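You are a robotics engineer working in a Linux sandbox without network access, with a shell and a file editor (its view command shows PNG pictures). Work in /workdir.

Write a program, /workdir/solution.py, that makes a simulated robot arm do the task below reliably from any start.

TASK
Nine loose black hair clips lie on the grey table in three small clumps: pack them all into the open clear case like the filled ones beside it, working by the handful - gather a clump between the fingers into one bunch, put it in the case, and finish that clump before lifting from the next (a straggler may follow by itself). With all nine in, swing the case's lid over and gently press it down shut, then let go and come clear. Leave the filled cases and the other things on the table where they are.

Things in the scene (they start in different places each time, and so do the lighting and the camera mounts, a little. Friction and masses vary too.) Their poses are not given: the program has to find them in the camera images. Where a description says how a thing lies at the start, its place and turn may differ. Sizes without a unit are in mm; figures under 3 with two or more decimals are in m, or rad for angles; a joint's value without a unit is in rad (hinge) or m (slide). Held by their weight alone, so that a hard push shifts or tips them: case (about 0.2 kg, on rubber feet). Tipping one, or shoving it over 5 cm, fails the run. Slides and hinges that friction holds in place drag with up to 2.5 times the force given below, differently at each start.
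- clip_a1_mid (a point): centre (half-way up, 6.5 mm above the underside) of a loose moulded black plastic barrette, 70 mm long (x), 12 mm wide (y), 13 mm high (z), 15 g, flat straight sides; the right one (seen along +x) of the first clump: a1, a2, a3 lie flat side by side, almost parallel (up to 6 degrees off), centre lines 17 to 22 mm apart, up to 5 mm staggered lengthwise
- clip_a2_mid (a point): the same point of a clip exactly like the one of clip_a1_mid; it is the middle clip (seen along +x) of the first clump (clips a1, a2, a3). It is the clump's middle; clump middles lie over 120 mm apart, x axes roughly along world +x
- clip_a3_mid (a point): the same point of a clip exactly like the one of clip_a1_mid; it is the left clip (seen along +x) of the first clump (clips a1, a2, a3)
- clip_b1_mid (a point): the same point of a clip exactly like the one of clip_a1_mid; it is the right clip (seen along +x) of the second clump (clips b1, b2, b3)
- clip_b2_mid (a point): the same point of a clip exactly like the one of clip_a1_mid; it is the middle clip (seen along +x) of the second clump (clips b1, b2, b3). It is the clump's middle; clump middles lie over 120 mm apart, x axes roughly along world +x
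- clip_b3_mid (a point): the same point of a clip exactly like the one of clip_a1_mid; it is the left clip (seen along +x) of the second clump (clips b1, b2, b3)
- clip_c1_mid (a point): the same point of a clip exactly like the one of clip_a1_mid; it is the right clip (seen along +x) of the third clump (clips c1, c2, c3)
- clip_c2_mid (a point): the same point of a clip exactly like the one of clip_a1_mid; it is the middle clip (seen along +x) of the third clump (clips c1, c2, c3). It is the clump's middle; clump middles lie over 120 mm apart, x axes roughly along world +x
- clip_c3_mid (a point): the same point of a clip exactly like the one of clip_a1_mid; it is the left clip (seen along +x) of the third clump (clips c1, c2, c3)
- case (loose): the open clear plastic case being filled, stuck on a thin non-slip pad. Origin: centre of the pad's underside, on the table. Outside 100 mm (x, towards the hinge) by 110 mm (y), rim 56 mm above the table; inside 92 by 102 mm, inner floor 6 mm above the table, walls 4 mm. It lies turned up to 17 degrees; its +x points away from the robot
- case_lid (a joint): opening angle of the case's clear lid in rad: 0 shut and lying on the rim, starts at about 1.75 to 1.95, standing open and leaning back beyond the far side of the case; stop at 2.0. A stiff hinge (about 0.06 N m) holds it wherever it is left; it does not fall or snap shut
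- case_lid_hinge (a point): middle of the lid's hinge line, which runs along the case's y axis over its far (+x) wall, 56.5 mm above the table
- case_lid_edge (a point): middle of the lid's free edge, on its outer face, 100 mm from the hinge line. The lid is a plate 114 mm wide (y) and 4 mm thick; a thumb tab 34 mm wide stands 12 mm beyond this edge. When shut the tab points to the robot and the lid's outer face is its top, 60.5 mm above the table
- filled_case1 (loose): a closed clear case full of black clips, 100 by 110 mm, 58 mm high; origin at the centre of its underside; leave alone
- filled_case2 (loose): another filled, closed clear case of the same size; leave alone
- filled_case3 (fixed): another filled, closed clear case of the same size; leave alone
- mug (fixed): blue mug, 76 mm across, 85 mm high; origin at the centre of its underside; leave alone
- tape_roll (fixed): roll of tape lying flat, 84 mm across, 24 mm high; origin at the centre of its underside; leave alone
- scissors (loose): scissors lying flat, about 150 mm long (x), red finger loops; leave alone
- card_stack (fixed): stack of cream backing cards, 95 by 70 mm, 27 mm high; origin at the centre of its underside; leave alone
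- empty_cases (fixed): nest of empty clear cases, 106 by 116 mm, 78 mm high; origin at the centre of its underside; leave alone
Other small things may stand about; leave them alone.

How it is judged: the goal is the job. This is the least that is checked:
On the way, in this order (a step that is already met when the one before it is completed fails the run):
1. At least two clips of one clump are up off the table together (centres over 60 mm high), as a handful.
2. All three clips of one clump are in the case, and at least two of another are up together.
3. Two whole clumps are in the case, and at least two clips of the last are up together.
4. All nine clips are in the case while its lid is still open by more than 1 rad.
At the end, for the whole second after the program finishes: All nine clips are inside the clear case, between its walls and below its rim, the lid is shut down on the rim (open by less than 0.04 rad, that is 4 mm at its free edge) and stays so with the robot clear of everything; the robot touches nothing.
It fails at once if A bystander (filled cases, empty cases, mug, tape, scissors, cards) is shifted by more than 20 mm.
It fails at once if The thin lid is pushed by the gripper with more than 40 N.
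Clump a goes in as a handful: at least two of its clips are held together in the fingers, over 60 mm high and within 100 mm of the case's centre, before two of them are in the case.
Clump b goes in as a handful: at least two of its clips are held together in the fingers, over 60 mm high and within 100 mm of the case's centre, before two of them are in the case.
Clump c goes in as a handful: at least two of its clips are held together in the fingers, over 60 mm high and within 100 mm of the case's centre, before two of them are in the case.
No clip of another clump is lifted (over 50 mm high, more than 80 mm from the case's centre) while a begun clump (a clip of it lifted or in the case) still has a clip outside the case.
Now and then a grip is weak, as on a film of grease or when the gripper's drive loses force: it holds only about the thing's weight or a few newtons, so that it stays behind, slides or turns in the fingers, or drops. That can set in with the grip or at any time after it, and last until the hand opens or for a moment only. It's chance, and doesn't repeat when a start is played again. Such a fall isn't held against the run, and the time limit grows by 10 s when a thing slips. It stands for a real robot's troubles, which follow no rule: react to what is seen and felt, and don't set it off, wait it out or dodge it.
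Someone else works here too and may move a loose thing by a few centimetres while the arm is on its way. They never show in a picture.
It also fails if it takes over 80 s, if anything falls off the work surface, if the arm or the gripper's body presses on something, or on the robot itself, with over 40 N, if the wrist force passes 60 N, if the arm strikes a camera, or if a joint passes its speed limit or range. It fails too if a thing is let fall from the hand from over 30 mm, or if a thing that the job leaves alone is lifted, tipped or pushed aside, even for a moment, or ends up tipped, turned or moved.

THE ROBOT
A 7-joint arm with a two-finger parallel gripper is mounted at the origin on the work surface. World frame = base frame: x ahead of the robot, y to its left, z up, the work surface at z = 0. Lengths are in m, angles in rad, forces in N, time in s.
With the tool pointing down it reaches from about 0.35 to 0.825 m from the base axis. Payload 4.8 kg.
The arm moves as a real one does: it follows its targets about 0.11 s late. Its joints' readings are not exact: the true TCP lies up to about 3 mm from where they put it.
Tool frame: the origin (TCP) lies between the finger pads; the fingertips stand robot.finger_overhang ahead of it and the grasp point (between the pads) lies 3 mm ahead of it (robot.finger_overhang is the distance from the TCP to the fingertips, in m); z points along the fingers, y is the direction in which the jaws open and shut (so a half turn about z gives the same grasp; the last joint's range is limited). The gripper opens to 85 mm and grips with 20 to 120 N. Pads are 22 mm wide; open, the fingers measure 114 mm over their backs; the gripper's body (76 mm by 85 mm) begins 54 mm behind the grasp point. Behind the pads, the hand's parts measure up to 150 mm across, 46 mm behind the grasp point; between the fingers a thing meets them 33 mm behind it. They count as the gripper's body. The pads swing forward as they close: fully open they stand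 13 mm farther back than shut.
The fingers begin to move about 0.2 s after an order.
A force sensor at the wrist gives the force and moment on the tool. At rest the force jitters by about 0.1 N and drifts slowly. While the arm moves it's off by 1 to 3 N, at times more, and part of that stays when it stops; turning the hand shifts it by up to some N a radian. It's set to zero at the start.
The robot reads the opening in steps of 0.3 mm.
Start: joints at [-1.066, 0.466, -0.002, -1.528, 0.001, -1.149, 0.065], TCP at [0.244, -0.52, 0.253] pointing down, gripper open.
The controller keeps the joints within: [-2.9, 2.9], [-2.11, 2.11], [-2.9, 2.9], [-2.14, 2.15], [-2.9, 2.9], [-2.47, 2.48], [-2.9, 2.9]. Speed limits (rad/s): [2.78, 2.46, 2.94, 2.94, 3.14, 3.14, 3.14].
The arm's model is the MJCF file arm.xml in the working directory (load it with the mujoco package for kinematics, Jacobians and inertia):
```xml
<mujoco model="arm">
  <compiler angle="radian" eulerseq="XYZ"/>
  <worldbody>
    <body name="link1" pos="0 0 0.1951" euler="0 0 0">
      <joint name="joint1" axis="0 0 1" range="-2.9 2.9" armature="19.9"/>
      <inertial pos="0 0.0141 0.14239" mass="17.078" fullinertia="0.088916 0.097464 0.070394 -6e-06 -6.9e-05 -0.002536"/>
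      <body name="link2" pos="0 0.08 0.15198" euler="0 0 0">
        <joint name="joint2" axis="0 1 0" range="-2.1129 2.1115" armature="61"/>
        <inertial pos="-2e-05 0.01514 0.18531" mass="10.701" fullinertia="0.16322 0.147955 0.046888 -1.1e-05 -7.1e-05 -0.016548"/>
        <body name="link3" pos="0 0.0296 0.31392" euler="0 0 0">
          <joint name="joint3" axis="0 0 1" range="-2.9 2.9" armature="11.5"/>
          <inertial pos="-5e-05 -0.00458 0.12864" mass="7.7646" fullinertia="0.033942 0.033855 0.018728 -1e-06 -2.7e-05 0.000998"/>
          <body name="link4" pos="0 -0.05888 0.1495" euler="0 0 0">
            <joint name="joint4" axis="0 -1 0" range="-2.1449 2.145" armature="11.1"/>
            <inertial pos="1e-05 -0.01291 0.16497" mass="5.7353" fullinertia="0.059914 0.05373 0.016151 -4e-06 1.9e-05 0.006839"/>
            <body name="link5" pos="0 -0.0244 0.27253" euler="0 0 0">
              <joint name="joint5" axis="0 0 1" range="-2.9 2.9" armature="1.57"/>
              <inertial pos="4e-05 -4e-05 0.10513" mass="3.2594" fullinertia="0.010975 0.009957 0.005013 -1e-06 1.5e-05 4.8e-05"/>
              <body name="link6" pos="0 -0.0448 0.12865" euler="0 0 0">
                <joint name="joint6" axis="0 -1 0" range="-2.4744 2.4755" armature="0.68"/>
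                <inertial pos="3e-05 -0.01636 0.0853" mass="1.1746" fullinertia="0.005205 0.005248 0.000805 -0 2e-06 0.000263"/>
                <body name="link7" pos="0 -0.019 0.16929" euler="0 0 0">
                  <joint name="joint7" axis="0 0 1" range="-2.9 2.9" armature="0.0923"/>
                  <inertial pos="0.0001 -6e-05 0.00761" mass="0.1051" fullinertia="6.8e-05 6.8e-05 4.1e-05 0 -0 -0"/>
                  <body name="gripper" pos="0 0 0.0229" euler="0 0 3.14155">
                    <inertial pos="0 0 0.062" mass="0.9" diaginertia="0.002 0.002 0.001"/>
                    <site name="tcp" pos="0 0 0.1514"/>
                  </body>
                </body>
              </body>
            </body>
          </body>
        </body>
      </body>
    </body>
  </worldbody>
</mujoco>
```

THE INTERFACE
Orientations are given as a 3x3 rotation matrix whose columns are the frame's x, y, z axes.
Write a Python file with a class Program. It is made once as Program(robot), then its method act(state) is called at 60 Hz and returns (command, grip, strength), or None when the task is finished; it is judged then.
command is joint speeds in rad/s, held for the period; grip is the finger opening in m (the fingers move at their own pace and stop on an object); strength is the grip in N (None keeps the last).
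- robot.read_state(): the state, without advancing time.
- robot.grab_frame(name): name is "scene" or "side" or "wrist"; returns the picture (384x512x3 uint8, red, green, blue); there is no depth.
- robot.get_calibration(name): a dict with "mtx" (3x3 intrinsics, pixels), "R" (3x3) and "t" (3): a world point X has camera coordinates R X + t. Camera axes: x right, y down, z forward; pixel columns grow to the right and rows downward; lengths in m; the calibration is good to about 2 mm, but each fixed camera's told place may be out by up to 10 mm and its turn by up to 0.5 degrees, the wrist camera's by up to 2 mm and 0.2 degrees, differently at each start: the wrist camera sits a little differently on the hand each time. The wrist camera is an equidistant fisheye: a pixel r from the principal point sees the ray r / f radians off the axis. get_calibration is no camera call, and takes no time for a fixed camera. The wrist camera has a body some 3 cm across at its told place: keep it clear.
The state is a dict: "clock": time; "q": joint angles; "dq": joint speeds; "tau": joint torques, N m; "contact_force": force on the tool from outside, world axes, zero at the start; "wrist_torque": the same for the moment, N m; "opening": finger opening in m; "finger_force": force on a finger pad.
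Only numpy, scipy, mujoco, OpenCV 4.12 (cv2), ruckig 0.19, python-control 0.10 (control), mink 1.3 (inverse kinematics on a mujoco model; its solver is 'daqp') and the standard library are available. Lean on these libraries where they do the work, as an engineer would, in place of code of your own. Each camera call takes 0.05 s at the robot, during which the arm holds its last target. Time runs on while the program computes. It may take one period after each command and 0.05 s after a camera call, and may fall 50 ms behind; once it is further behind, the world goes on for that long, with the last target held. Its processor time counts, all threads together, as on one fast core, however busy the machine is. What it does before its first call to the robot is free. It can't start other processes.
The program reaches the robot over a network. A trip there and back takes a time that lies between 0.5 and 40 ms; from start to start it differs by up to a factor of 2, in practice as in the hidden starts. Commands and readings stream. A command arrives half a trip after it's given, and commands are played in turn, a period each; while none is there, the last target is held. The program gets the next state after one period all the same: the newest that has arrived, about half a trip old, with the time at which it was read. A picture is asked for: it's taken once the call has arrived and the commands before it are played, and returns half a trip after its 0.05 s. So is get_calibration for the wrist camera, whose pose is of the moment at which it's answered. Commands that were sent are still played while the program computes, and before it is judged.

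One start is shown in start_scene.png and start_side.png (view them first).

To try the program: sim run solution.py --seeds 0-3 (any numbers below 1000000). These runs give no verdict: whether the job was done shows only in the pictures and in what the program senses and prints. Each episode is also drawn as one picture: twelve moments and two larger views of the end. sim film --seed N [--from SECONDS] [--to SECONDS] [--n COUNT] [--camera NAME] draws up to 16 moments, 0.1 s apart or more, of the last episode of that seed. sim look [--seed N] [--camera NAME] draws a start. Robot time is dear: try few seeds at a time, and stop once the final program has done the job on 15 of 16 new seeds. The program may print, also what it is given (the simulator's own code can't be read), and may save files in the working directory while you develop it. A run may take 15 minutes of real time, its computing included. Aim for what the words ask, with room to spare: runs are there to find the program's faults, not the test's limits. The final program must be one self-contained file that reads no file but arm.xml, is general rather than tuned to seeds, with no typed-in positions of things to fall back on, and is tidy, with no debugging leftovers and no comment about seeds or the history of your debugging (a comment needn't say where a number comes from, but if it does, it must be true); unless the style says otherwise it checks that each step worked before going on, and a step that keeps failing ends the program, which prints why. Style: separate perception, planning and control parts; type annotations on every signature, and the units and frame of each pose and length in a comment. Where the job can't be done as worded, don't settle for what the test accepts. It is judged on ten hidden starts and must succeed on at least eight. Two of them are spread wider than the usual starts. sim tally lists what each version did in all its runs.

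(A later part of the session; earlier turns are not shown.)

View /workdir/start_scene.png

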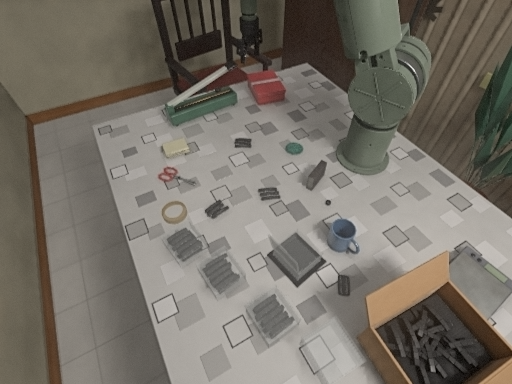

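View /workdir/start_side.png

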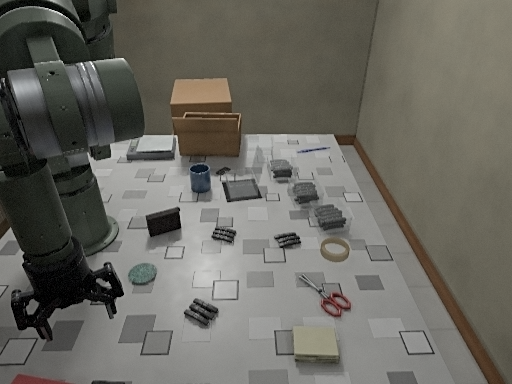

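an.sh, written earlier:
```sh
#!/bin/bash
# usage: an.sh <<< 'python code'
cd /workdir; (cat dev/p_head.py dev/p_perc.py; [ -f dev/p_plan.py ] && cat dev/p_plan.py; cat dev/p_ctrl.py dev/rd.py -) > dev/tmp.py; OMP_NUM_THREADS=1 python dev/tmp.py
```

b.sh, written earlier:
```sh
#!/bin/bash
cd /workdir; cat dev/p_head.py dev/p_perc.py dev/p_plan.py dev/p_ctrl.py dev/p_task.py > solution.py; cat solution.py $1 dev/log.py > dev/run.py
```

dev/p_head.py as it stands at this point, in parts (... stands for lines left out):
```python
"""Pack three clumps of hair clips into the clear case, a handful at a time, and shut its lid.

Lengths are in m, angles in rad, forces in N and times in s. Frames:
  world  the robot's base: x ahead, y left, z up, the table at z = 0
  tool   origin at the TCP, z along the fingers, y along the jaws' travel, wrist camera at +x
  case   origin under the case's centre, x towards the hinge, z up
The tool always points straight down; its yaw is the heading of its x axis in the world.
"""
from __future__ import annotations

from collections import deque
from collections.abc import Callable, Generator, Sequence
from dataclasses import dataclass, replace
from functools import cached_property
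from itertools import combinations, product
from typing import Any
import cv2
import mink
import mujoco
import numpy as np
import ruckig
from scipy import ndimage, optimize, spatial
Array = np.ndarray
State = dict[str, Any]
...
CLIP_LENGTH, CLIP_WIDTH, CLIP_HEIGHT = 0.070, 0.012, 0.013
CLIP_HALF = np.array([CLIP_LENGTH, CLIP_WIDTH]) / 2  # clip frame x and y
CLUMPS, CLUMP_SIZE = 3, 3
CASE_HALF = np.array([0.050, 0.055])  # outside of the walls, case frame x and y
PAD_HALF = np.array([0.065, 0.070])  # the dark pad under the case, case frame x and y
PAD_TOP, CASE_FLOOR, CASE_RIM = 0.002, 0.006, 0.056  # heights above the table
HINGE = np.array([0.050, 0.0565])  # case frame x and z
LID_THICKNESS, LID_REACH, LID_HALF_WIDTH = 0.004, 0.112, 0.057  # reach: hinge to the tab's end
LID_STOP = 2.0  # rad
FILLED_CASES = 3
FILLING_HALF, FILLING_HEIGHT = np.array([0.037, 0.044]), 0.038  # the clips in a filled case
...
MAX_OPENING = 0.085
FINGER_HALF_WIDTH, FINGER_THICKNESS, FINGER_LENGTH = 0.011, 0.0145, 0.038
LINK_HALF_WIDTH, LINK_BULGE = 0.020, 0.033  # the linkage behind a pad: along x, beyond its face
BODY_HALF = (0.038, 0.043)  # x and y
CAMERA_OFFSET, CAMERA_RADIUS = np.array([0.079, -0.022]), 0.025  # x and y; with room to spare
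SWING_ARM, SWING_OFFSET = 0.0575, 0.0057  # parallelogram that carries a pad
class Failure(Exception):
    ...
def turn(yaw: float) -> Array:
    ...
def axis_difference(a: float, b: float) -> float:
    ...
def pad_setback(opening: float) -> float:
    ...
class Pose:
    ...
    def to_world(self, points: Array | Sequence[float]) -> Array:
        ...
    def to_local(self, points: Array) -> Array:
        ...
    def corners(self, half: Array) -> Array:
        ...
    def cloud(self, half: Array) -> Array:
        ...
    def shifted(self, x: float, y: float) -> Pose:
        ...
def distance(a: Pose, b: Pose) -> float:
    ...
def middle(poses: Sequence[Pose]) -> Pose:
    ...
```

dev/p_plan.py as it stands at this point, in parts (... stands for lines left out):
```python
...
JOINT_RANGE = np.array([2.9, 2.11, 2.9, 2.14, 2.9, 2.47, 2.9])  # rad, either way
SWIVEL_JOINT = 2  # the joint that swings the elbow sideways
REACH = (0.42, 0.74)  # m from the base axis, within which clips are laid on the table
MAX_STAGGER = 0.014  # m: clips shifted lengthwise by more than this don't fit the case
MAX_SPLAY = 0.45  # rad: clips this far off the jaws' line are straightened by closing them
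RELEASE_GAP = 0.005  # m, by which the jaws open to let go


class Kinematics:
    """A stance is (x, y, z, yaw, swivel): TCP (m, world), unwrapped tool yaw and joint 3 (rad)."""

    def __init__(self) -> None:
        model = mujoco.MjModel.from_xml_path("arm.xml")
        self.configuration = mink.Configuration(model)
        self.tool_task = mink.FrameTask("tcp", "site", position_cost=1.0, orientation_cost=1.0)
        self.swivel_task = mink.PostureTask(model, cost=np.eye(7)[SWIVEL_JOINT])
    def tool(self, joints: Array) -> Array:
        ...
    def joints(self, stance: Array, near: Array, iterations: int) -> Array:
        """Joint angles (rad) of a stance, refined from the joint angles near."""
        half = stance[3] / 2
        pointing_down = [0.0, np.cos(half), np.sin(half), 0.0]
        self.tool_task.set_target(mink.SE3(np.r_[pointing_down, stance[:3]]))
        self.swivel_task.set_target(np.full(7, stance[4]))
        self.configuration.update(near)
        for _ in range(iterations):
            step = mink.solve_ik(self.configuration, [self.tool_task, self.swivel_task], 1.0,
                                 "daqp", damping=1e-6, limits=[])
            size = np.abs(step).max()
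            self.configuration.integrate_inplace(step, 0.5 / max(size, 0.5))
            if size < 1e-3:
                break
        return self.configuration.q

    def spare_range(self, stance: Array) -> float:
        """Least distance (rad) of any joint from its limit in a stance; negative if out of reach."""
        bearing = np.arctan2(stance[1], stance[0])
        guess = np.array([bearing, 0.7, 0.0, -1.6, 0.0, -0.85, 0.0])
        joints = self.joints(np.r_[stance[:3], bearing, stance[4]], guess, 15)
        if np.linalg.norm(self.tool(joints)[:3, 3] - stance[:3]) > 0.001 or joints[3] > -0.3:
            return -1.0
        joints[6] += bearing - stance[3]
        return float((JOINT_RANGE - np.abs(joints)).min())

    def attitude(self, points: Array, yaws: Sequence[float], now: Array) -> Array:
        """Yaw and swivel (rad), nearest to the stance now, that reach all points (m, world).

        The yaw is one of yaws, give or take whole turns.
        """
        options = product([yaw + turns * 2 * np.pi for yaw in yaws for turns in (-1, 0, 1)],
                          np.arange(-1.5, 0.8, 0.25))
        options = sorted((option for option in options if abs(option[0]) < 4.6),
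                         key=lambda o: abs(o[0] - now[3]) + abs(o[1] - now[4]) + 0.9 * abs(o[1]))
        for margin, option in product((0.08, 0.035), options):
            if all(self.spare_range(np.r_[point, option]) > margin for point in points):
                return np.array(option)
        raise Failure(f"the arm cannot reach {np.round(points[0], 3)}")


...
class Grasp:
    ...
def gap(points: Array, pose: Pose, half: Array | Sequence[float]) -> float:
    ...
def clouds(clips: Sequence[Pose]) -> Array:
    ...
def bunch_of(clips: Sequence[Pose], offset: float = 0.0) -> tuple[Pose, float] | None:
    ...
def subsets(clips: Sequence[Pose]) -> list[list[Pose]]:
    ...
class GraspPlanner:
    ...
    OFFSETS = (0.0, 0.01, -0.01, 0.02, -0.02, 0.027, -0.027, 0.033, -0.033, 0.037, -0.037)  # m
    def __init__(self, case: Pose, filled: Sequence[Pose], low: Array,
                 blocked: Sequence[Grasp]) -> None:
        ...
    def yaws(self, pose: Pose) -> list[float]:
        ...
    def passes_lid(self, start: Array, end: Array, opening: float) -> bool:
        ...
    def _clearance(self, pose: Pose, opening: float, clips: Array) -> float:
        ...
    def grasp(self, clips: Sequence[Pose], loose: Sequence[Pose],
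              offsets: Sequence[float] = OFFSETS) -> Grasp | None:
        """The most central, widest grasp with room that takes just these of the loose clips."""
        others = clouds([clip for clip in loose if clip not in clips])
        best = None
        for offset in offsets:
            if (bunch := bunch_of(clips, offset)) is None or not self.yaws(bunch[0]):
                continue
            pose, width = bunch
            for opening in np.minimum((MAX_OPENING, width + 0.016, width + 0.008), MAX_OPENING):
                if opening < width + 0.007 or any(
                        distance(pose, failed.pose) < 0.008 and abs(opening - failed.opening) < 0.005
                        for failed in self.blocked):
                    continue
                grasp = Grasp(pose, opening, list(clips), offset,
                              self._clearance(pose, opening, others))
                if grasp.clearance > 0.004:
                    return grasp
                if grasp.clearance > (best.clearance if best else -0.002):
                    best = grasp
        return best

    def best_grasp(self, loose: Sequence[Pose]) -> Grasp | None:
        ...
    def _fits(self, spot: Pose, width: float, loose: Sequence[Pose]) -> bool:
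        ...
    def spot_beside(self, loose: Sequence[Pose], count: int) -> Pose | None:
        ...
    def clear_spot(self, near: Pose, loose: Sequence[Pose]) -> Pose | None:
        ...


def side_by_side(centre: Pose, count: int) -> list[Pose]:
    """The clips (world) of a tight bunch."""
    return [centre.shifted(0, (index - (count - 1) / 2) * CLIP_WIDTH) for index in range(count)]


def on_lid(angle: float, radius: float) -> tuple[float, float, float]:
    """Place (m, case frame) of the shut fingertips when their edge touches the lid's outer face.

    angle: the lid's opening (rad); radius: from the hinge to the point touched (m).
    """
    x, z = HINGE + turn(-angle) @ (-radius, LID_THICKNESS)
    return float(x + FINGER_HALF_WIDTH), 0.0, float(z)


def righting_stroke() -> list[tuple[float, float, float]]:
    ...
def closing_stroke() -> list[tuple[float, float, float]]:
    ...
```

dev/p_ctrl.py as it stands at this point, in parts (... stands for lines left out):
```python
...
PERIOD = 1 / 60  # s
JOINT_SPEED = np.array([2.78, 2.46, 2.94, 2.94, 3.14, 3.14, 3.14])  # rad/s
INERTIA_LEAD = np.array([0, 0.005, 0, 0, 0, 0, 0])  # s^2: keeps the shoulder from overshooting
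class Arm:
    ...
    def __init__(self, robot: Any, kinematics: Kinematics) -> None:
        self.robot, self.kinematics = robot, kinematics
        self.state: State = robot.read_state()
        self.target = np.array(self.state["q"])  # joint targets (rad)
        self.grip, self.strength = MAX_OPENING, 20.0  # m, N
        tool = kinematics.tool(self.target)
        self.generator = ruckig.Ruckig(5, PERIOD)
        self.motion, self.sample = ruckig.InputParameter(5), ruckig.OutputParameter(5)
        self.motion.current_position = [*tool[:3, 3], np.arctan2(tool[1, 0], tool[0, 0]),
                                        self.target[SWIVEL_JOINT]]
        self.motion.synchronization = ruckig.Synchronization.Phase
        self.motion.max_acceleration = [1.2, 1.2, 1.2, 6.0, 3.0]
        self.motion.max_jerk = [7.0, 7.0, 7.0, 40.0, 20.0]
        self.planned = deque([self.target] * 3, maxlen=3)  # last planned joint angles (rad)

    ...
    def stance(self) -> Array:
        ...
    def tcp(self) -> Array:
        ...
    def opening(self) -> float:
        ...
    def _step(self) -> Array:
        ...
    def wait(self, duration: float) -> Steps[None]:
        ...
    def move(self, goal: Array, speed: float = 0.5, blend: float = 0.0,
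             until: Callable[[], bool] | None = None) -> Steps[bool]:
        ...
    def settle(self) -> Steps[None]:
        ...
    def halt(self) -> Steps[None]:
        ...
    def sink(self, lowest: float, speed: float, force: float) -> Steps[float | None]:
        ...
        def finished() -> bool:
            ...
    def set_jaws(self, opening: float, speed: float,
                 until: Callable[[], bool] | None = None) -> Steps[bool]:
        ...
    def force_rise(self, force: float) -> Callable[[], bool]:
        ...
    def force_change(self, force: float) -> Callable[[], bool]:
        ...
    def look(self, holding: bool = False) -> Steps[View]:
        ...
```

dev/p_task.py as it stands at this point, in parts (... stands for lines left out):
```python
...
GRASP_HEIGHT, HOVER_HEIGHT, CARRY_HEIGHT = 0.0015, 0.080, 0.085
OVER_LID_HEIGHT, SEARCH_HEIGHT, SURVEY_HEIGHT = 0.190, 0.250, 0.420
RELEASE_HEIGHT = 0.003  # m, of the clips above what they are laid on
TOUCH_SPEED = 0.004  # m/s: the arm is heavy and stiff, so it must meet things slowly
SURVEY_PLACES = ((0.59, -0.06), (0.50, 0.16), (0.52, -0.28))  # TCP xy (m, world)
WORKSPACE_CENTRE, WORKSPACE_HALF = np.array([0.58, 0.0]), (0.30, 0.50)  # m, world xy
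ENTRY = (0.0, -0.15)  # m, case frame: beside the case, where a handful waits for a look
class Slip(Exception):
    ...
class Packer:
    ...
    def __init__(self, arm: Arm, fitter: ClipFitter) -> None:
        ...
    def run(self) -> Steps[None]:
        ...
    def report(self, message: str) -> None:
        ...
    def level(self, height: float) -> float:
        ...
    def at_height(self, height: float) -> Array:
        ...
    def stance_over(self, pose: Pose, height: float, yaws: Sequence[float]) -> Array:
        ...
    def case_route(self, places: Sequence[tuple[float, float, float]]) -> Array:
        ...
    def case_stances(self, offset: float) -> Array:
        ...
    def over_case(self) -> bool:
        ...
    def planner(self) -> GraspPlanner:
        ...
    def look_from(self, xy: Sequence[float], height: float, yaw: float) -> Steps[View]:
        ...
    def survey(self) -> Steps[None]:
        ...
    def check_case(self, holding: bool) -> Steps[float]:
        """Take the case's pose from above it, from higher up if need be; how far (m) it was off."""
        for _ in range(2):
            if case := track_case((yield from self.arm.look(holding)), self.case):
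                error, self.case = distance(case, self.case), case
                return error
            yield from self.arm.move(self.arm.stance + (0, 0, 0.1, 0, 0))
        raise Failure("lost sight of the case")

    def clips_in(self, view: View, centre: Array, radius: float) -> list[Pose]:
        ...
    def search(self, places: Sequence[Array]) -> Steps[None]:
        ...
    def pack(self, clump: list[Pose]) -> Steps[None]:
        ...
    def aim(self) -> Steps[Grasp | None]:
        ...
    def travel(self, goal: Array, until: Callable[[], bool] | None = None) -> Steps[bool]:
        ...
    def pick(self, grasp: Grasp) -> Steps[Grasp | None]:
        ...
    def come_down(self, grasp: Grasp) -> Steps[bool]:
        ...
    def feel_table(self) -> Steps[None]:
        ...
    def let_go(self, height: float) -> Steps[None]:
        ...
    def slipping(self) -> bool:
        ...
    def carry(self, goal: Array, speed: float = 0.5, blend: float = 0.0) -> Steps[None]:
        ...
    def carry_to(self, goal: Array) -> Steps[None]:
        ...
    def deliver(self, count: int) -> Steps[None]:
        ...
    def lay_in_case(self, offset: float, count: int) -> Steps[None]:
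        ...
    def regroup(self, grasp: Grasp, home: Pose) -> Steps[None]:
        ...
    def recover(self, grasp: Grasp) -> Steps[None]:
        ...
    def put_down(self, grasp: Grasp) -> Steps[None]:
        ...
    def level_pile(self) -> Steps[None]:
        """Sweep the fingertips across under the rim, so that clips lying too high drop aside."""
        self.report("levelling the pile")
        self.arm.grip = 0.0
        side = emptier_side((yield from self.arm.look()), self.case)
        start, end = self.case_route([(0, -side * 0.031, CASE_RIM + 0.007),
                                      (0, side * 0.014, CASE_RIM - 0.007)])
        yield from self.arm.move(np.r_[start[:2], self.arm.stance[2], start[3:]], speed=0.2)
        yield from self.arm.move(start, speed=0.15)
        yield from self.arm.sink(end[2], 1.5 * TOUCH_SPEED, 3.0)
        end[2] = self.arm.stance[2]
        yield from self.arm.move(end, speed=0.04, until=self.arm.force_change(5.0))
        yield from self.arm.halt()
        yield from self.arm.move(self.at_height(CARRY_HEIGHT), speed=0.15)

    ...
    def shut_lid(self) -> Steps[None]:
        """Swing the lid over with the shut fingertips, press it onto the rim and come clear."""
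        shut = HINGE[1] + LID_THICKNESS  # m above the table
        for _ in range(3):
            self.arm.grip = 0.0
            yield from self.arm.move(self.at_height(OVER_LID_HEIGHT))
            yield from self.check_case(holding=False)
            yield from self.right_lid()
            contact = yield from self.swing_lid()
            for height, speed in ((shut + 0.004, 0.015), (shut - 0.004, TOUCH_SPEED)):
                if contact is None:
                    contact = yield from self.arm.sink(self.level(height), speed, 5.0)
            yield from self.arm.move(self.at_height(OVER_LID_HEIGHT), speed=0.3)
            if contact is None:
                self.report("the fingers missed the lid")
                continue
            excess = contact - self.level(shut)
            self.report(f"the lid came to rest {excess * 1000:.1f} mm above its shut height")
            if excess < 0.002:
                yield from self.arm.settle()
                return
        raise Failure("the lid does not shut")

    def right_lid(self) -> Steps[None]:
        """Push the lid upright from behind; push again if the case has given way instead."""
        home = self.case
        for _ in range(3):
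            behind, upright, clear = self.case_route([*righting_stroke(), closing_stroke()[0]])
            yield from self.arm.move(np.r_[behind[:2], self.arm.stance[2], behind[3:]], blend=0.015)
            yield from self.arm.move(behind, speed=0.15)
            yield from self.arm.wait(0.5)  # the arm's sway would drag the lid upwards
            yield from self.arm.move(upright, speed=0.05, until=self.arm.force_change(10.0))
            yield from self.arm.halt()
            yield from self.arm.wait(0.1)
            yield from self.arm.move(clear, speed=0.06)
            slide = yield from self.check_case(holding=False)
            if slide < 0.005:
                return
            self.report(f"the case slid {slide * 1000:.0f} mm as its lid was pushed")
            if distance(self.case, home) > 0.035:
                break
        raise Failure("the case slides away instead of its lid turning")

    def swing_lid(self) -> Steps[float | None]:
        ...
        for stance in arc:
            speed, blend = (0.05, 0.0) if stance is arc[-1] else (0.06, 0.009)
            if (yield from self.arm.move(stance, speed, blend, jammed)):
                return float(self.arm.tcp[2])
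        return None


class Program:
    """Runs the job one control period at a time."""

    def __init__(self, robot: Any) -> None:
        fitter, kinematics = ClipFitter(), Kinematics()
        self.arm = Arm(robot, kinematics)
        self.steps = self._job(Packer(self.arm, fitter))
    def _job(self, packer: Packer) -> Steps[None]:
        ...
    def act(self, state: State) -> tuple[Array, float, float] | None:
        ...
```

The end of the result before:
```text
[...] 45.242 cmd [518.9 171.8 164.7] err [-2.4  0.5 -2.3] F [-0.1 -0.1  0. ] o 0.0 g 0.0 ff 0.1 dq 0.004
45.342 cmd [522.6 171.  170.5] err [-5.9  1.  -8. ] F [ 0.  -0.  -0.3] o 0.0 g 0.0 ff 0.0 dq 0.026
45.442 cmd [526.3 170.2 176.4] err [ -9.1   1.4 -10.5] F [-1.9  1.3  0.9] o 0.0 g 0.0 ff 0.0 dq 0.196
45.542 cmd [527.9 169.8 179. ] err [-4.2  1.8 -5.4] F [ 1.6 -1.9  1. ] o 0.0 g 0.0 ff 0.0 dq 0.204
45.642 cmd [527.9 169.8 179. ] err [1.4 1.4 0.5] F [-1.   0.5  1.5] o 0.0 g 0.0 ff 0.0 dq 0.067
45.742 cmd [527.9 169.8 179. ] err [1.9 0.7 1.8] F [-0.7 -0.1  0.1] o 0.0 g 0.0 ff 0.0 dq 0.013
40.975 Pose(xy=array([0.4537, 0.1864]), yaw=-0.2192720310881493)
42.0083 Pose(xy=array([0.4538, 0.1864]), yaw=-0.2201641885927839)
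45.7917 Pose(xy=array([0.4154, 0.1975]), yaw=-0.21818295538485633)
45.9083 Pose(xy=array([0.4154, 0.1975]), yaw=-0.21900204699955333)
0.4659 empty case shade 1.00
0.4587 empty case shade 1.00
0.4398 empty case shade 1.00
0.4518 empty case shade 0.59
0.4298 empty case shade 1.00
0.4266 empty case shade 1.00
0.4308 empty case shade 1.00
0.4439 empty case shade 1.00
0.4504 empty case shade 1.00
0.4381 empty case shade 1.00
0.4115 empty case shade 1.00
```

```bash
cd /workdir && python - <<'E'
exec(open('dev/ed.py').read())
p='dev/p_head.py'; s=open(p).read()
s=sub(s,"The tool always points straight down; its yaw is the heading of its x axis in the world.",
"The tool's x axis stays level: its yaw is that axis's heading in the world, and its tilt is the\nturn about it, zero with the fingers pointing straight down.")
open(p,'w').write(s)

p='dev/p_plan.py'; s=open(p).read()
s=sub(s,'''    """A stance is (x, y, z, yaw, swivel): TCP (m, world), unwrapped tool yaw and joint 3 (rad)."""''',
'''    """Joint angles of a stance (x, y, z, yaw, swivel, tilt).

    x, y, z: the TCP (m, world); yaw (unwrapped) and tilt: of the tool (rad); swivel: joint 3 (rad).
    """''')
s=sub(s,'''        half = stance[3] / 2
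        pointing_down = [0.0, np.cos(half), np.sin(half), 0.0]
        self.tool_task.set_target(mink.SE3(np.r_[pointing_down, stance[:3]]))
''','''        rotation = mink.SO3.from_rpy_radians(np.pi + stance[5], 0.0, stance[3])
        self.tool_task.set_target(mink.SE3.from_rotation_and_translation(rotation, stance[:3]))
''')
i=s.index('    def spare_range('); j=s.index('    def attitude(')
s=s[:i]+'''    def spare_range(self, stance: Array) -> float:
        """Least distance (rad) of a joint from its limit in a stance; negative if out of reach."""
        bearing = np.arctan2(stance[1], stance[0])
        guess = np.array([bearing, 0.7, 0.0, -1.6, 0.0, -0.85, bearing - stance[3]])
        joints = self.joints(stance, guess, 15)
        if np.linalg.norm(self.tool(joints)[:3, 3] - stance[:3]) > 0.001 or joints[3] > -0.3:
            return -1.0
        return float((JOINT_RANGE - np.abs(joints)).min())

'''+s[j:]
s=sub(s,'''        """Yaw and swivel (rad), nearest to the stance now, that reach all points (m, world).

        The yaw is one of yaws, give or take whole turns.''','''        """Yaw, swivel and tilt (rad), nearest to the stance now, that reach all points (m, world).

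        The yaw is one of yaws, give or take whole turns; the fingers point straight down.''')
s=sub(s,"np.arange(-1.5, 0.8, 0.25))","np.arange(-1.5, 0.8, 0.25), [0.0])")
i=s.index('def on_lid(')
s=s[:i]+'''def on_lid(angle: float, radius: float, depth: float) -> Array:
    """Case x and z (m) of a point of the lid when it is open by angle (rad).

    radius: along the lid from its hinge (m); depth: outwards from its inner face (m).
    """
    return HINGE + turn(-angle) @ (-radius, depth)


def fork_stroke(overhang: float) -> Array:
    """Rows of TCP x, z (m, case frame) and tilt (rad) for jaws that straddle the lid.

    They wait above it, slide on, turn it past upright and slide off. overhang: TCP to tips (m).
    """
    clear = LID_REACH + 0.022
    turning = np.linspace((1.85, 0.087), (1.38, 0.080), 4)  # lid angle (rad), tips' radius (m)
    path = [(turning[0, 0], clear), *turning, (turning[-1, 0], clear)]
    return np.array([[*on_lid(angle, radius + overhang, LID_THICKNESS / 2), angle - np.pi / 2]
                     for angle, radius in path])


def closing_stroke() -> Array:
    """Rows of x, z (m, case frame) for shut fingertips that push the lid until nearly shut.

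    They spiral in towards the hinge, so that friction on the lid holds the case down.
    """
    spiral = np.linspace((np.pi / 2, 0.096), (0.14, 0.069), 9)  # lid angle (rad), radius (m)
    behind = on_lid(LID_STOP, LID_REACH, LID_THICKNESS) + (0.008, -0.001)
    edge = [behind, *(on_lid(angle, radius, LID_THICKNESS) for angle, radius in spiral)]
    return np.array(edge) + (FINGER_HALF_WIDTH, 0)


'''
s=sub(s,'''                if opening < width + 0.007 or any(
                        distance(pose, failed.pose) < 0.008 and abs(opening - failed.opening) < 0.005
                        for failed in self.blocked):
''','''                if opening < width + 0.007 or any(
                        distance(pose, tried.pose) < 0.008 and abs(opening - tried.opening) < 0.005
                        for tried in self.blocked):
''')
open(p,'w').write(s)

p='dev/p_ctrl.py'; s=open(p).read()
s=sub(s,"ruckig.Ruckig(5, PERIOD)","ruckig.Ruckig(6, PERIOD)")
s=sub(s,"ruckig.InputParameter(5), ruckig.OutputParameter(5)","ruckig.InputParameter(6), ruckig.OutputParameter(6)")
s=sub(s,"self.target[SWIVEL_JOINT]]","self.target[SWIVEL_JOINT], 0.0]")
s=sub(s,"6.0, 3.0]","6.0, 3.0, 2.0]"); s=sub(s,"40.0, 20.0]","40.0, 20.0, 12.0]")
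s=sub(s,"2.4, 1.0]","2.4, 1.0, 0.6]"); s=sub(s,"[0.0] * 5","[0.0] * 6")
open(p,'w').write(s)

p='dev/p_task.py'; s=open(p).read()
s=sub(s,"(0, 0, 0.1, 0, 0)","(0, 0, 0.1, 0, 0, 0)")
s=sub(s,'''            self.arm.grip = 0.0
            yield from self.arm.move(self.at_height(OVER_LID_HEIGHT))
            yield from self.check_case(holding=False)
            yield from self.right_lid()
''','')
s=sub(s,'''        shut = HINGE[1] + LID_THICKNESS  # m above the table
''','''        shut = HINGE[1] + LID_THICKNESS  # m above the table
        yield from self.raise_lid()
''')
s=sub(s,'"""Swing the lid over with the shut fingertips, press it onto the rim and come clear."""','"""Swing the lid over, press it onto the rim with the shut fingertips and come clear."""')
i=s.index('    def right_lid('); j=s.index('class Program:')
s=s[:i]+'''    def fork_stances(self) -> Array:
        """The stances of the fork stroke, with the jaws opening along the case's x axis."""
        now = self.arm.stance
        yaw = now[3] + axis_difference(self.case.yaw + np.pi, now[3]) - np.pi / 2
        return np.array([[*self.case.to_world((x, 0)), self.level(z) - self.overhang,
                          yaw, now[4], tilt] for x, z, tilt in fork_stroke(self.overhang)])

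    def raise_lid(self) -> Steps[None]:
        """Turn the leaning lid past upright, loosely forked between the pads.

        A push on a lid that leans back can slide the light case away; a fork twists it instead.
        """
        self.arm.grip = FORK_OPEN
        yield from self.arm.move(self.at_height(OVER_LID_HEIGHT), blend=0.01)
        if min(map(self.arm.kinematics.spare_range, self.fork_stances())) < 0.04:
            self.report("the arm cannot tilt with the lid; it is only pushed")
            return
        for _ in range(3):
            yield from self.arm.move(self.fork_stances()[0])
            if (yield from self.check_case(holding=False)) < 0.008:
                break
        else:
            raise Failure("the case does not stay put")
        _, forked, *turning, clear = self.fork_stances()
        jammed = self.arm.force_change(12.0)
        yield from self.arm.move(forked, 0.08, until=jammed)
        yield from self.arm.set_jaws(FORK_GAP, 0.07, until=jammed)
        for stance in turning:
            yield from self.arm.move(stance, 0.035, 0.0 if stance is turning[-1] else 0.005, jammed)
        if jammed():
            self.report("the lid jammed between the pads")
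        yield from self.arm.halt()
        self.arm.grip = FORK_OPEN / 2
        yield from self.arm.wait(0.25)
        yield from self.arm.move(clear, speed=0.15, blend=0.005)

    def swing_lid(self) -> Steps[float | None]:
        """Push the lid from behind until nearly shut; the TCP's z (m, world) if it jammed."""
        places = [(x, 0.0, z) for x, z in closing_stroke()]
        places.insert(0, (places[0][0], 0.0, OVER_LID_HEIGHT))
        self.arm.grip = 0.0
        yield from self.arm.move(self.case_route(places)[0])
        yield from self.check_case(holding=False)
        _, behind, *arc = self.case_route(places)
        yield from self.arm.move(behind, speed=0.15, blend=0.003)
        jammed = self.arm.force_change(10.0)
        for stance in arc:
            speed, blend = (0.05, 0.0) if stance is arc[-1] else (0.07, 0.009)
            if (yield from self.arm.move(stance, speed, blend, jammed)):
                return float(self.arm.tcp[2])
        return None


'''+s[j:]
s=sub(s,'''ENTRY = (''','''FORK_OPEN, FORK_GAP = 0.046, LID_THICKNESS + 0.003  # m, the jaws going over the lid and turning it
ENTRY = (''')
s=sub(s,'''        yaw = now[3] + axis_difference(self.case.yaw + np.pi, now[3]) - np.pi / 2
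        return np.array([[*self.case.to_world((x, 0)), self.level(z) - self.overhang,
                          yaw, now[4], tilt] for x, z, tilt in fork_stroke(self.overhang)])''','''        return np.array([[*self.case.to_world((x, 0)), self.level(z) - self.overhang,
                          self.case.yaw + np.pi / 2, now[4], tilt]
                         for x, z, tilt in fork_stroke(self.overhang)])''')
open(p,'w').write(s)
E
dev/b.sh; cat > /tmp/t.py <<'E'
import time
print(fork_stroke(.022)); print(closing_stroke())
def old(stance):
    bearing = np.arctan2(stance[1], stance[0])
    guess = np.array([bearing, 0.7, 0.0, -1.6, 0.0, -0.85, 0.0])
    joints = KIN.joints(np.r_[stance[:3], bearing, stance[4],0], guess, 15)
    if np.linalg.norm(KIN.tool(joints)[:3, 3] - stance[:3]) > 0.001 or joints[3] > -0.3: return -1.0
    joints[6] += bearing - stance[3]
    return float((JOINT_RANGE - np.abs(joints)).min())
rng=np.random.default_rng(0); bad=0
for i in range(1500):
    s=np.array([rng.uniform(.4,.72),rng.uniform(-.35,.3),rng.uniform(0.02,.45),rng.uniform(-4.6,4.6),rng.uniform(-1.5,.75),0])
    a,b=old(s),KIN.spare_range(s)
    if abs(a-b)>.005 and max(a,b)>0: bad+=1; print(s,a,b)
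print('bad',bad)
s=np.array([.55,.15,.2,np.pi/2,0,.28]); print(KIN.tool(KIN.joints(s,np.array([.3,.7,0,-1.6,0,-.85,-1.2]),20)))
cs=[]
for k in recent(32):
    S,T=load(k)
    c=find_case(mkview(S[0]),np.array([.58,0]),(.3,.5)) if S else None
    if c: cs.append([*c.xy,c.yaw,T[-1][2][3],T[-1][2][4]])
cs=np.array(cs); print(cs.min(0),cs.max(0))
for x in (.40,.43,.46,.5,.55,.6,.63):
  row=[]
  for y in (.08,.17,.27):
    for yaw in (-.3,.3):
      c=Pose(np.array([x,y]),yaw)
      try: at=KIN.attitude(np.array([[x,y,.107],[x,y,.06]]),[yaw+np.pi],np.array([0,0,0,3,0,0]))
      except Failure: row.append('  x  '); continue
      row.append('%5.2f'%min(KIN.spare_range(np.array([*c.to_world((a,0)),z,yaw+np.pi/2,at[1],t])) for a,z,t in fork_stroke(.022))+'(%.1f,%.2f)'%(at[0],at[1]))
  print(x,*row)
E
dev/an.sh < /tmp/t.py
```

```text
[[ 0.0949  0.2059  0.2792]
 [ 0.082   0.1607  0.2792]
 [ 0.065   0.1621  0.1225]
 [ 0.0484  0.1608 -0.0341]
 [ 0.0326  0.157  -0.1908]
 [ 0.0224  0.21   -0.1908]]
[[ 0.1192  0.1557]
 [ 0.065   0.1525]
 [ 0.0485  0.1484]
 [ 0.0335  0.1415]
 [ 0.0205  0.1324]
 [ 0.0099  0.1214]
 [ 0.0018  0.1092]
 [-0.0037  0.0962]
 [-0.0065  0.083 ]
 [-0.0068  0.0701]]
bad 0
[[-0.      0.9611 -0.2764  0.55  ]
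 [ 1.      0.      0.      0.15  ]
 [ 0.     -0.2764 -0.9611  0.2   ]
 [ 0.      0.      0.      1.    ]]
[ 0.3871  0.1129 -0.2972 -3.0627 -1.5   ] [0.5922 0.35   0.2671 3.413  0.75  ]
0.4  0.29(-3.4,-1.25)  0.12(-2.8,-0.50)  0.08(2.8,-0.25)  0.26(-2.8,-0.75)  0.14(2.8,0.00)  0.13(3.4,0.00)
0.43  0.09(2.8,-0.25)  0.20(-2.8,-0.50)  0.07(2.8,0.00)  0.33(-2.8,-0.75)  0.21(2.8,0.00)  0.20(3.4,0.00)
0.46  0.08(2.8,0.00)  0.28(-2.8,-0.50)  0.15(2.8,0.00)  0.41(-2.8,-0.75)  0.28(2.8,0.00)  0.18(3.4,0.25)
0.5  0.19(2.8,0.00)  0.39(-2.8,-0.50)  0.26(2.8,0.00)  0.09(3.4,0.50)  0.38(2.8,0.00)  0.28(3.4,0.25)
0.55  0.33(2.8,0.00)  0.10(3.4,0.75)  0.39(2.8,0.00)  0.23(3.4,0.50)  0.52(2.8,0.00)  0.42(3.4,0.25)
0.6  0.48(2.8,0.00)  0.24(3.4,0.75)  0.54(2.8,0.00)  0.37(3.4,0.50)  0.67(2.8,0.00) -1.00(3.4,0.25)
0.63  0.58(2.8,0.00)  0.33(3.4,0.75)  0.64(2.8,0.00)  0.38(3.4,0.75) -1.00(2.8,0.00) -1.00(3.4,0.50)
```

```bash
cd /workdir && python - <<'E'
exec(open('dev/ed.py').read())
p='dev/p_task.py'; s=open(p).read()
s=sub(s,'''        return np.array([[*self.case.to_world((x, 0)), self.level(z) - self.overhang,
                          self.case.yaw + np.pi / 2, now[4], tilt]
''','''        side = 1 if now[3] > self.case.yaw else -1  # of the case, on which the camera stands
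        return np.array([[*self.case.to_world((x, 0)), self.level(z) - self.overhang,
                          self.case.yaw + side * np.pi / 2, now[4], side * tilt]
''')
open(p,'w').write(s)
E
dev/b.sh; sim run dev/run.py --seeds 28; dev/an.sh <<'E'
S,T=load()
trace(T,42.5,60,6)
for l in S[-5:]:
    c=find_case(mkview(l),np.array([.45,.19]),(.15,.15)); print(l['st']['clock'],c)
E
sim film --seed 28 --from 43 --n 16 --camera wrist
```

```text
seed 28: ran (55.08 s, 1.71 s of it while the program computed)
  peaks (forces smoothed over 0.04 s; joint_speed as a share of its limit): {'wrist_N': 32.19, 'joint_speed': 0.84}
  printed:
    data/log_0.4115.pkl
      1.6 s: case at [0.453 0.188], clumps at [0.519 0.015], [ 0.666 -0.101], [ 0.465 -0.117]
      7.2 s: the table is felt at z = 1.6 mm
    PILE 0.4397220313549042
     16.9 s: clump 1 is in the case
    PILE 0.4312500059604645
     29.2 s: clump 2 is in the case
    PILE 0.40956753492355347
     40.9 s: clump 3 is in the case
     45.2 s: the lid jammed between the pads
     53.5 s: the lid came to rest 0.2 mm above its shut height
     53.7 s: all clips are packed and the lid is shut
seed 28 drawn, picture: /workdir/pics/film_39_28.png
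1 run
42.542 cmd [543.5 167.4 208.1] err [-11.2   2.6   2.2] F [-0.7 -0.5  1. ] o 45.9 g 46.0 ff 0.0 dq 0.769
42.642 cmd [546.5 165.8 207.5] err [-3.8  1.8  3.6] F [ 0.7  0.8 -0.5] o 45.9 g 46.0 ff 0.0 dq 0.369
42.742 cmd [546.5 165.7 207.5] err [2.3 0.2 3.3] F [0.2 1.  0.7] o 45.9 g 46.0 ff 0.0 dq 0.085
42.842 cmd [546.5 165.7 207.5] err [1.4 0.6 1. ] F [-0.8  0.8 -0.6] o 45.9 g 46.0 ff 0.0 dq 0.027
43.000 cmd [546.4 165.7 207.1] err [1.3 1.4 1.3] F [-0.   0.5  0.2] o 45.9 g 46.0 ff 0.0 dq 0.011
43.100 cmd [545.  166.2 202.6] err [2.6 1.4 5.8] F [0.2 0.3 0.1] o 45.9 g 46.0 ff 0.0 dq 0.010
43.200 cmd [542.5 166.9 194.7] err [ 4.   0.7 12.4] F [-0.9  0.1  0.6] o 45.9 g 46.0 ff 0.0 dq 0.142
43.300 cmd [540.  167.6 186.7] err [ 5.1 -0.8 13.9] F [-1.   1.2  1.3] o 45.9 g 46.0 ff 0.0 dq 0.203
43.400 cmd [537.5 168.3 178.7] err [ 4.2 -2.8 13.4] F [ 0.7 -0.5 -0.3] o 45.9 g 46.0 ff 0.0 dq 0.198
43.500 cmd [535.  169.1 170.7] err [ 3.9 -2.8 11.9] F [-0.9  0.6  0.1] o 45.9 g 46.0 ff 0.0 dq 0.194
43.600 cmd [532.9 169.7 163.9] err [ 3.2 -1.8  9.2] F [-0.7  1.6  0.1] o 45.9 g 46.0 ff 0.0 dq 0.188
43.700 cmd [532.4 169.8 162.3] err [ 0.7 -0.6  2.9] F [-0.5  0.5 -0.9] o 45.9 g 46.0 ff 0.0 dq 0.114
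43.800 cmd [532.4 169.8 162.3] err [-1.  -0.  -0.4] F [-0.3  0.5 -0. ] o 45.9 g 40.1 ff 0.0 dq 0.022
43.900 cmd [532.4 169.8 162.3] err [-0.8  0.1 -0.6] F [0.1 0.7 0.2] o 45.9 g 33.1 ff 0.0 dq 0.003
44.000 cmd [532.4 169.8 162.3] err [-0.7  0.1 -0.6] F [-0.2  0.3  0.1] o 41.7 g 26.1 ff 0.0 dq 0.002
44.100 cmd [532.4 169.8 162.3] err [-0.7  0.1 -0.6] F [-0.   0.4  0.3] o 34.7 g 19.1 ff 0.0 dq 0.001
44.200 cmd [532.4 169.8 162.3] err [-0.7  0.1 -0.6] F [0.1 0.4 0.2] o 27.8 g 12.1 ff 0.0 dq 0.001
44.300 cmd [532.4 169.8 162.3] err [-0.6  0.1 -0.6] F [ 0.7  0.2 -0.4] o 20.8 g 7.0 ff 0.5 dq 0.001
44.400 cmd [532.4 169.8 162.3] err [-0.6  0.1 -0.6] F [ 0.8  0.3 -0.4] o 13.9 g 7.0 ff 0.5 dq 0.001
44.500 cmd [532.4 169.8 162.3] err [-0.6  0.1 -0.6] F [ 0.6  0.5 -0.9] o 7.2 g 7.0 ff 0.4 dq 0.002
44.600 cmd [532.3 169.9 162.3] err [-0.5  0.1 -0.7] F [ 0.7  0.3 -0.6] o 6.9 g 7.0 ff 0.5 dq 0.002
44.700 cmd [530.5 170.4 162.5] err [ 1.4 -0.4 -0.8] F [ 0.6  0.3 -1.1] o 6.9 g 7.0 ff 0.4 dq 0.015
44.800 cmd [527.8 170.9 162.7] err [6.6 0.2 0.9] F [ 1.3 -0.8 -1. ] o 6.9 g 7.0 ff 0.4 dq 0.160
44.900 cmd [525.2 171.5 162.9] err [8.9 2.3 1.8] F [ 1.2 -0.8  0.6] o 6.9 g 7.0 ff 0.6 dq 0.380
45.000 cmd [522.6 172.  163.1] err [7.6 2.5 0.9] F [2.1 0.2 1.3] o 6.9 g 7.0 ff 0.6 dq 0.536
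45.100 cmd [519.9 172.5 163.3] err [6.2 2.3 0.3] F [ 2.6 -0.6  8.5] o 6.9 g 7.0 ff 4.4 dq 0.557
45.200 cmd [517.2 173.1 163.2] err [5.4 2.5 1.2] F [ 4.5 -0.8  9.9] o 6.9 g 7.0 ff 5.7 dq 0.425
45.300 cmd [515.6 173.5 163.1] err [3.5 3.1 2.4] F [ 2.4 -0.9  5.9] o 6.9 g 7.0 ff 3.2 dq 0.265
45.400 cmd [515.4 173.5 163.1] err [1.1 3.6 2.8] F [1.  0.7 2.1] o 6.9 g 23.0 ff 1.1 dq 0.091
45.500 cmd [515.4 173.5 163.1] err [0.8 2.8 3. ] F [-0.8  0.5 -0.9] o 6.9 g 23.0 ff 0.7 dq 0.030
45.600 cmd [515.4 173.5 163.1] err [1.2 2.2 3.1] F [-0.4  0.3 -0.1] o 8.5 g 23.0 ff 0.0 dq 0.018
45.700 cmd [514.8 174.  163.8] err [2.  1.3 2.3] F [-0.3  0.3 -0.1] o 22.0 g 23.0 ff 0.0 dq 0.008
45.800 cmd [510.4 175.1 168.7] err [ 6.4 -0.2 -2.4] F [-0.2  0.1  1.2] o 23.0 g 23.0 ff 0.0 dq 0.057
45.900 cmd [505.3 176.1 174.8] err [ 9.3 -2.2 -7.2] F [ 0.3  0.2 -0.2] o 23.0 g 23.0 ff 0.0 dq 0.238
46.000 cmd [500.1 177.1 181. ] err [ 8.8 -3.1 -9.8] F [ 0.7  0.6 -0.3] o 23.0 g 23.0 ff 0.0 dq 0.438
46.100 cmd [495.  178.2 187.2] err [ 8.7 -2.8 -9.5] F [-1.   0.4 -1.5] o 23.0 g 23.0 ff 0.4 dq 0.613
46.200 cmd [489.9 179.2 193.3] err [ 8.4 -2.5 -8.7] F [ 0.5 -0.9 -0.9] o 23.0 g 23.0 ff 0.4 dq 0.686
46.300 cmd [484.7 180.3 199.5] err [ 7.5 -2.2 -8. ] F [ 1.  -0.9 -0.9] o 23.0 g 23.0 ff 0.4 dq 0.667
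46.400 cmd [479.6 181.3 205.7] err [ 6.1 -2.  -7.9] F [ 0.8 -1.1 -1. ] o 23.0 g 23.0 ff 0.4 dq 0.621
46.500 cmd [475.1 182.3 210.8] err [ 4.  -1.8 -6.9] F [ 0.7  0.9 -1.9] o 23.0 g 0.0 ff 0.4 dq 0.440
46.600 cmd [476.2 180.9 211.7] err [-2.5  0.6 -3.1] F [-0.2 -0.1  0.4] o 23.0 g 0.0 ff 0.0 dq 0.127
46.700 cmd [484.5 179.  211.9] err [-11.2   2.1  -2.1] F [-1.4  0.3 -1.3] o 19.3 g 0.0 ff 0.0 dq 0.742
46.800 cmd [494.6 177.1 212.1] err [-17.8   2.   -1.8] F [-1.  -0.1 -0.1] o 4.8 g 0.0 ff 0.0 dq 1.525
46.900 cmd [504.7 175.1 212.3] err [-16.4   2.5   0.6] F [-1.9 -1.3  0.8] o 0.0 g 0.0 ff 0.0 dq 2.184
47.000 cmd [514.8 173.2 212.4] err [-15.4   1.7   0.2] F [-0.4  0.3  0.8] o 0.0 g 0.0 ff 0.0 dq 2.568
47.100 cmd [524.9 171.3 212.6] err [-16.3   0.7  -1.6] F [-1.1 -0.2  1.4] o 0.0 g 0.0 ff 0.0 dq 2.638
47.200 cmd [535.  169.4 212.8] err [-17.2   0.2  -1.9] F [-4.2  1.1  0. ] o 0.0 g 0.0 ff 0.0 dq 2.652
47.300 cmd [545.1 167.4 213. ] err [-16.7   0.2  -0.7] F [-0.7  0.5  1.9] o 0.0 g 0.0 ff 0.0 dq 2.644
47.400 cmd [555.2 165.5 213.2] err [-14.4   0.4   0.4] F [ 1.5 -0.6  1.1] o 0.0 g 0.0 ff 0.0 dq 1.840
47.500 cmd [564.5 163.6 213.3] err [-13.6   2.9  -0.9] F [-0.4  0.1 -1.2] o 0.0 g 0.0 ff 0.0 dq 1.138
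47.600 cmd [568.5 161.8 213.5] err [-8.4  3.4 -1.2] F [-0.5 -1.1 -1.3] o 0.0 g 0.0 ff 0.0 dq 0.549
47.700 cmd [568.7 161.6 213.6] err [-2.   2.7 -0.1] F [0.8 0.8 0.3] o 0.0 g 0.0 ff 0.0 dq 0.168
47.800 cmd [568.7 161.6 213.6] err [-1.7  1.4 -1.2] F [-0.9  0.3 -0.2] o 0.0 g 0.0 ff 0.0 dq 0.033
48.000 cmd [568.7 161.6 213.4] err [-1.1  0.1 -0.3] F [-0.4  0.3 -0.2] o 0.0 g 0.0 ff 0.0 dq 0.030
48.100 cmd [566.9 161.8 209.6] err [ 1.7 -0.   4.3] F [-0.3  0.3  0.6] o 0.0 g 0.0 ff 0.0 dq 0.006
48.200 cmd [562.  162.4 198.9] err [ 7.  -0.5 14.9] F [-1.4 -0.2  0.7] o 0.0 g 0.0 ff 0.0 dq 0.113
48.300 cmd [556.4 163.  186.8] err [14.3 -1.8 21.7] F [0.5 1.  0.5] o 0.0 g 0.0 ff 0.0 dq 0.329
48.400 cmd [553.3 163.4 180.1] err [ 9.4 -4.5 14.9] F [-0.4 -0.9 -0.2] o 0.0 g 0.0 ff 0.0 dq 0.337
48.500 cmd [551.5 164.5 179.3] err [ 3.  -5.2  4.4] F [-1.2 -1.1 -0.5] o 0.0 g 0.0 ff 0.0 dq 0.150
48.600 cmd [545.8 165.9 178.9] err [ 6.4 -4.   1.4] F [-0.1  0.6  0.8] o 0.0 g 0.0 ff 0.0 dq 0.062
48.700 cmd [538.8 167.2 178.5] err [10.6 -2.6 -0.2] F [0.5 0.1 0.1] o 0.0 g 0.0 ff 0.0 dq 0.160
48.800 cmd [531.8 168.6 178.1] err [ 9.  -2.3 -2.7] F [-0.1 -0.3 -0.3] o 0.0 g 0.0 ff 0.0 dq 0.242
48.900 cmd [524.8 169.9 177.7] err [ 7.4 -1.9 -2. ] F [-1.   0.6  0.1] o 0.0 g 0.0 ff 0.0 dq 0.212
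49.000 cmd [517.8 171.3 177.4] err [ 8.1 -0.8  0.8] F [ 0.4 -0.2  0.5] o 0.0 g 0.0 ff 0.6 dq 0.182
49.100 cmd [510.8 172.6 177. ] err [8.8 0.1 2.7] F [1.1 0.7 0.1] o 0.0 g 0.0 ff 0.6 dq 0.187
49.200 cmd [503.8 174.  176.3] err [ 8.8 -0.1  2.8] F [ 0.1 -0.2 -0.6] o 0.0 g 0.0 ff 0.5 dq 0.192
49.300 cmd [496.8 175.5 175. ] err [ 8.6 -1.1  2.3] F [ 0.2 -0.1 -0.4] o 0.0 g 0.0 ff 0.5 dq 0.189
49.400 cmd [489.8 177.1 173.7] err [ 8.6 -1.5  1.8] F [ 0.4 -0.5  1.6] o 0.0 g 0.0 ff 0.9 dq 0.190
49.500 cmd [482.8 178.6 171.2] err [ 8.6 -1.7  2.7] F [ 0.6 -1.5  2.1] o 0.0 g 0.0 ff 0.9 dq 0.190
49.600 cmd [475.8 180.2 168.5] err [ 8.8 -1.7  3.5] F [ 0.4 -0.   2.7] o 0.0 g 0.0 ff 0.9 dq 0.197
49.700 cmd [468.8 181.8 164.6] err [ 8.7 -1.7  5. ] F [ 1.5 -0.5  2.4] o 0.0 g 0.0 ff 0.8 dq 0.196
49.800 cmd [461.8 183.4 160.1] err [ 8.8 -1.8  5.9] F [ 2.3 -0.9  1.3] o 0.0 g 0.0 ff 0.7 dq 0.203
49.900 cmd [455.2 184.9 154.1] err [ 8.5 -2.1  7.4] F [ 0.4 -0.1  2.5] o 0.0 g 0.0 ff 0.6 dq 0.204
50.000 cmd [448.9 186.3 147.2] err [ 8.4 -2.5  8.5] F [ 0.9 -0.7  3.5] o 0.0 g 0.0 ff 0.9 dq 0.211
50.100 cmd [444.2 187.5 140.2] err [ 7.2 -2.8  9.7] F [ 0.3 -0.5  1.5] o 0.0 g 0.0 ff 1.0 dq 0.206
50.200 cmd [440.2 188.5 133.2] err [ 6.1 -1.5 11.2] F [ 1.4 -1.5  3.1] o -0.0 g 0.0 ff 1.0 dq 0.200
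50.300 cmd [437.1 189.3 126.2] err [ 5.4 -0.7 11.6] F [ 0.4 -0.9  3.2] o 0.0 g 0.0 ff 1.1 dq 0.191
50.400 cmd [434.8 189.9 119.2] err [ 4.1 -0.5 10.4] F [ 0.4 -0.2  3.6] o 0.0 g 0.0 ff 1.3 dq 0.184
50.500 cmd [432.9 190.4 112.3] err [ 2.8 -0.8  8.7] F [-0.8 -0.2  2.8] o 0.0 g 0.0 ff 1.4 dq 0.173
50.600 cmd [432.2 190.6 107.5] err [ 1.4 -0.7  5.7] F [-0.4  0.4  4.4] o 0.0 g 0.0 ff 1.6 dq 0.157
50.700 cmd [431.6 190.8 103.9] err [ 0.6 -0.7  4.2] F [-0.5  0.6  5.1] o 0.0 g 0.0 ff 1.7 dq 0.089
50.800 cmd [431. 191.  99.] err [ 0.8 -0.4  5.3] F [-0.6 -0.8  4.6] o -0.0 g 0.0 ff 1.9 dq 0.100
50.900 cmd [430.5 191.3  94.5] err [1.3 0.1 5.9] F [-1.4 -1.3  6.9] o -0.0 g 0.0 ff 2.2 dq 0.109
51.000 cmd [430.1 191.4  93.7] err [1.2 0.4 3.1] F [-1.9 -0.8  6. ] o -0.0 g 0.0 ff 2.2 dq 0.070
51.100 cmd [430.1 191.4  92.9] err [0.4 0.4 1.7] F [-1.7  2.6  6. ] o 0.0 g 0.0 ff 2.2 dq 0.039
51.200 cmd [430.1 191.4  91.4] err [0.1 0.3 1.5] F [-2.   1.4  5.6] o -0.0 g 0.0 ff 2.2 dq 0.027
51.300 cmd [430.1 191.4  89.9] err [0.3 0.5 2. ] F [-3.9 -0.8  6.6] o -0.0 g 0.0 ff 2.3 dq 0.027
51.400 cmd [430.1 191.4  88.4] err [0.6 0.8 2.5] F [-3.8  0.3  6.3] o -0.0 g 0.0 ff 2.3 dq 0.034
51.500 cmd [430.1 191.4  88. ] err [0.2 0.7 1.2] F [-3.   1.7  5.6] o -0.0 g 0.0 ff 2.3 dq 0.035
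51.600 cmd [430.1 191.4  87.6] err [-0.   0.5  0.3] F [-2.1  2.6  5.2] o 0.0 g 0.0 ff 2.1 dq 0.016
51.700 cmd [430.1 191.4  87.2] err [0.  0.4 0.4] F [-2.7  2.   4.7] o 0.0 g 0.0 ff 2.1 dq 0.004
51.800 cmd [430.1 191.4  86.8] err [0.2 0.5 0.8] F [-3.2  0.4  4.6] o -0.0 g 0.0 ff 2.1 dq 0.023
51.900 cmd [430.1 191.4  86.4] err [0.4 0.6 1.2] F [-3.1 -0.5  4.7] o -0.0 g 0.0 ff 2.1 dq 0.010
52.000 cmd [430.1 191.4  86. ] err [0.6 0.9 1.4] F [-2.3 -2.1  4.5] o -0.0 g 0.0 ff 2.1 dq 0.010
52.100 cmd [430.1 191.4  85.6] err [0.5 0.9 1.2] F [-3.3 -0.5  4.8] o -0.0 g 0.0 ff 2.2 dq 0.014
52.200 cmd [430.1 191.4  85.2] err [0.5 0.9 1. ] F [-3.7  0.2  5. ] o -0.0 g 0.0 ff 2.2 dq 0.013
52.300 cmd [430.1 191.4  84.8] err [0.5 0.9 0.9] F [-3.3  0.7  5. ] o -0.0 g 0.0 ff 2.2 dq 0.023
52.400 cmd [430.1 191.4  84.4] err [0.6 0.9 0.9] F [-3.5  0.1  4.6] o -0.0 g 0.0 ff 2.2 dq 0.007
52.500 cmd [430.1 191.4  84. ] err [0.6 0.9 1. ] F [-2.8 -0.1  4.7] o -0.0 g 0.0 ff 2.2 dq 0.015
52.600 cmd [430.1 191.4  83.6] err [0.5 0.8 0.9] F [-0.8  2.5  4.8] o 0.0 g 0.0 ff 2.2 dq 0.010
52.700 cmd [430.1 191.4  85.7] err [ 0.4  0.8 -1.5] F [-1.7  2.6 12. ] o 0.0 g 0.0 ff 5.8 dq 0.006
52.800 cmd [430.1 191.4  87.6] err [ 0.4  0.8 -3.5] F [-1.7  2.8 17.9] o 0.0 g 0.0 ff 8.7 dq 0.001
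52.900 cmd [430.1 191.4  97.5] err [  0.8   1.2 -12.3] F [-0.5  0.4  0.2] o 0.0 g 0.0 ff 0.0 dq 0.064
53.000 cmd [430.1 191.4 118.9] err [ -2.4   0.3 -26.7] F [ 0.   0.  -0.9] o 0.0 g 0.0 ff 0.0 dq 0.333
53.100 cmd [430.1 191.4 147.5] err [ -6.4  -3.3 -38.9] F [-2.  -1.9 -0.9] o 0.0 g 0.0 ff 0.0 dq 0.526
53.200 cmd [430.1 191.4 176.7] err [ -7.8  -4.6 -42.9] F [-1.4  0.4 -1.4] o 0.0 g 0.0 ff 0.0 dq 0.655
53.300 cmd [430.1 191.4 199.5] err [ -6.3  -3.7 -36.3] F [-2.7  0.9 -1.7] o 0.0 g 0.0 ff 0.0 dq 0.633
53.400 cmd [430.1 191.4 211. ] err [ -4.3  -2.3 -21.6] F [-0.5 -0.7  0.1] o 0.0 g 0.0 ff 0.0 dq 0.452
53.500 cmd [430.1 191.4 213.5] err [-2.6 -1.1 -7.4] F [-0.4 -0.   0.9] o 0.0 g 0.0 ff 0.0 dq 0.214
53.600 cmd [430.1 191.4 213.6] err [-1.5 -0.7 -0.9] F [-0.5  0.9  1.3] o 0.0 g 0.0 ff 0.0 dq 0.053
53.700 cmd [430.1 191.4 213.6] err [-1.2 -0.5 -0.1] F [-1.   0.3  0.4] o 0.0 g 0.0 ff 0.0 dq 0.014
36.575 Pose(xy=array([0.4539, 0.1867]), yaw=-0.22179562404801764)
40.8583 Pose(xy=array([0.4536, 0.1866]), yaw=-0.21899380128544096)
42.8917 Pose(xy=array([0.4524, 0.1879]), yaw=-0.22188036950598783)
47.8667 Pose(xy=array([0.4367, 0.1899]), yaw=-0.22424546383482155)
53.7333 None
picture: /workdir/pics/part_4_28.png
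```

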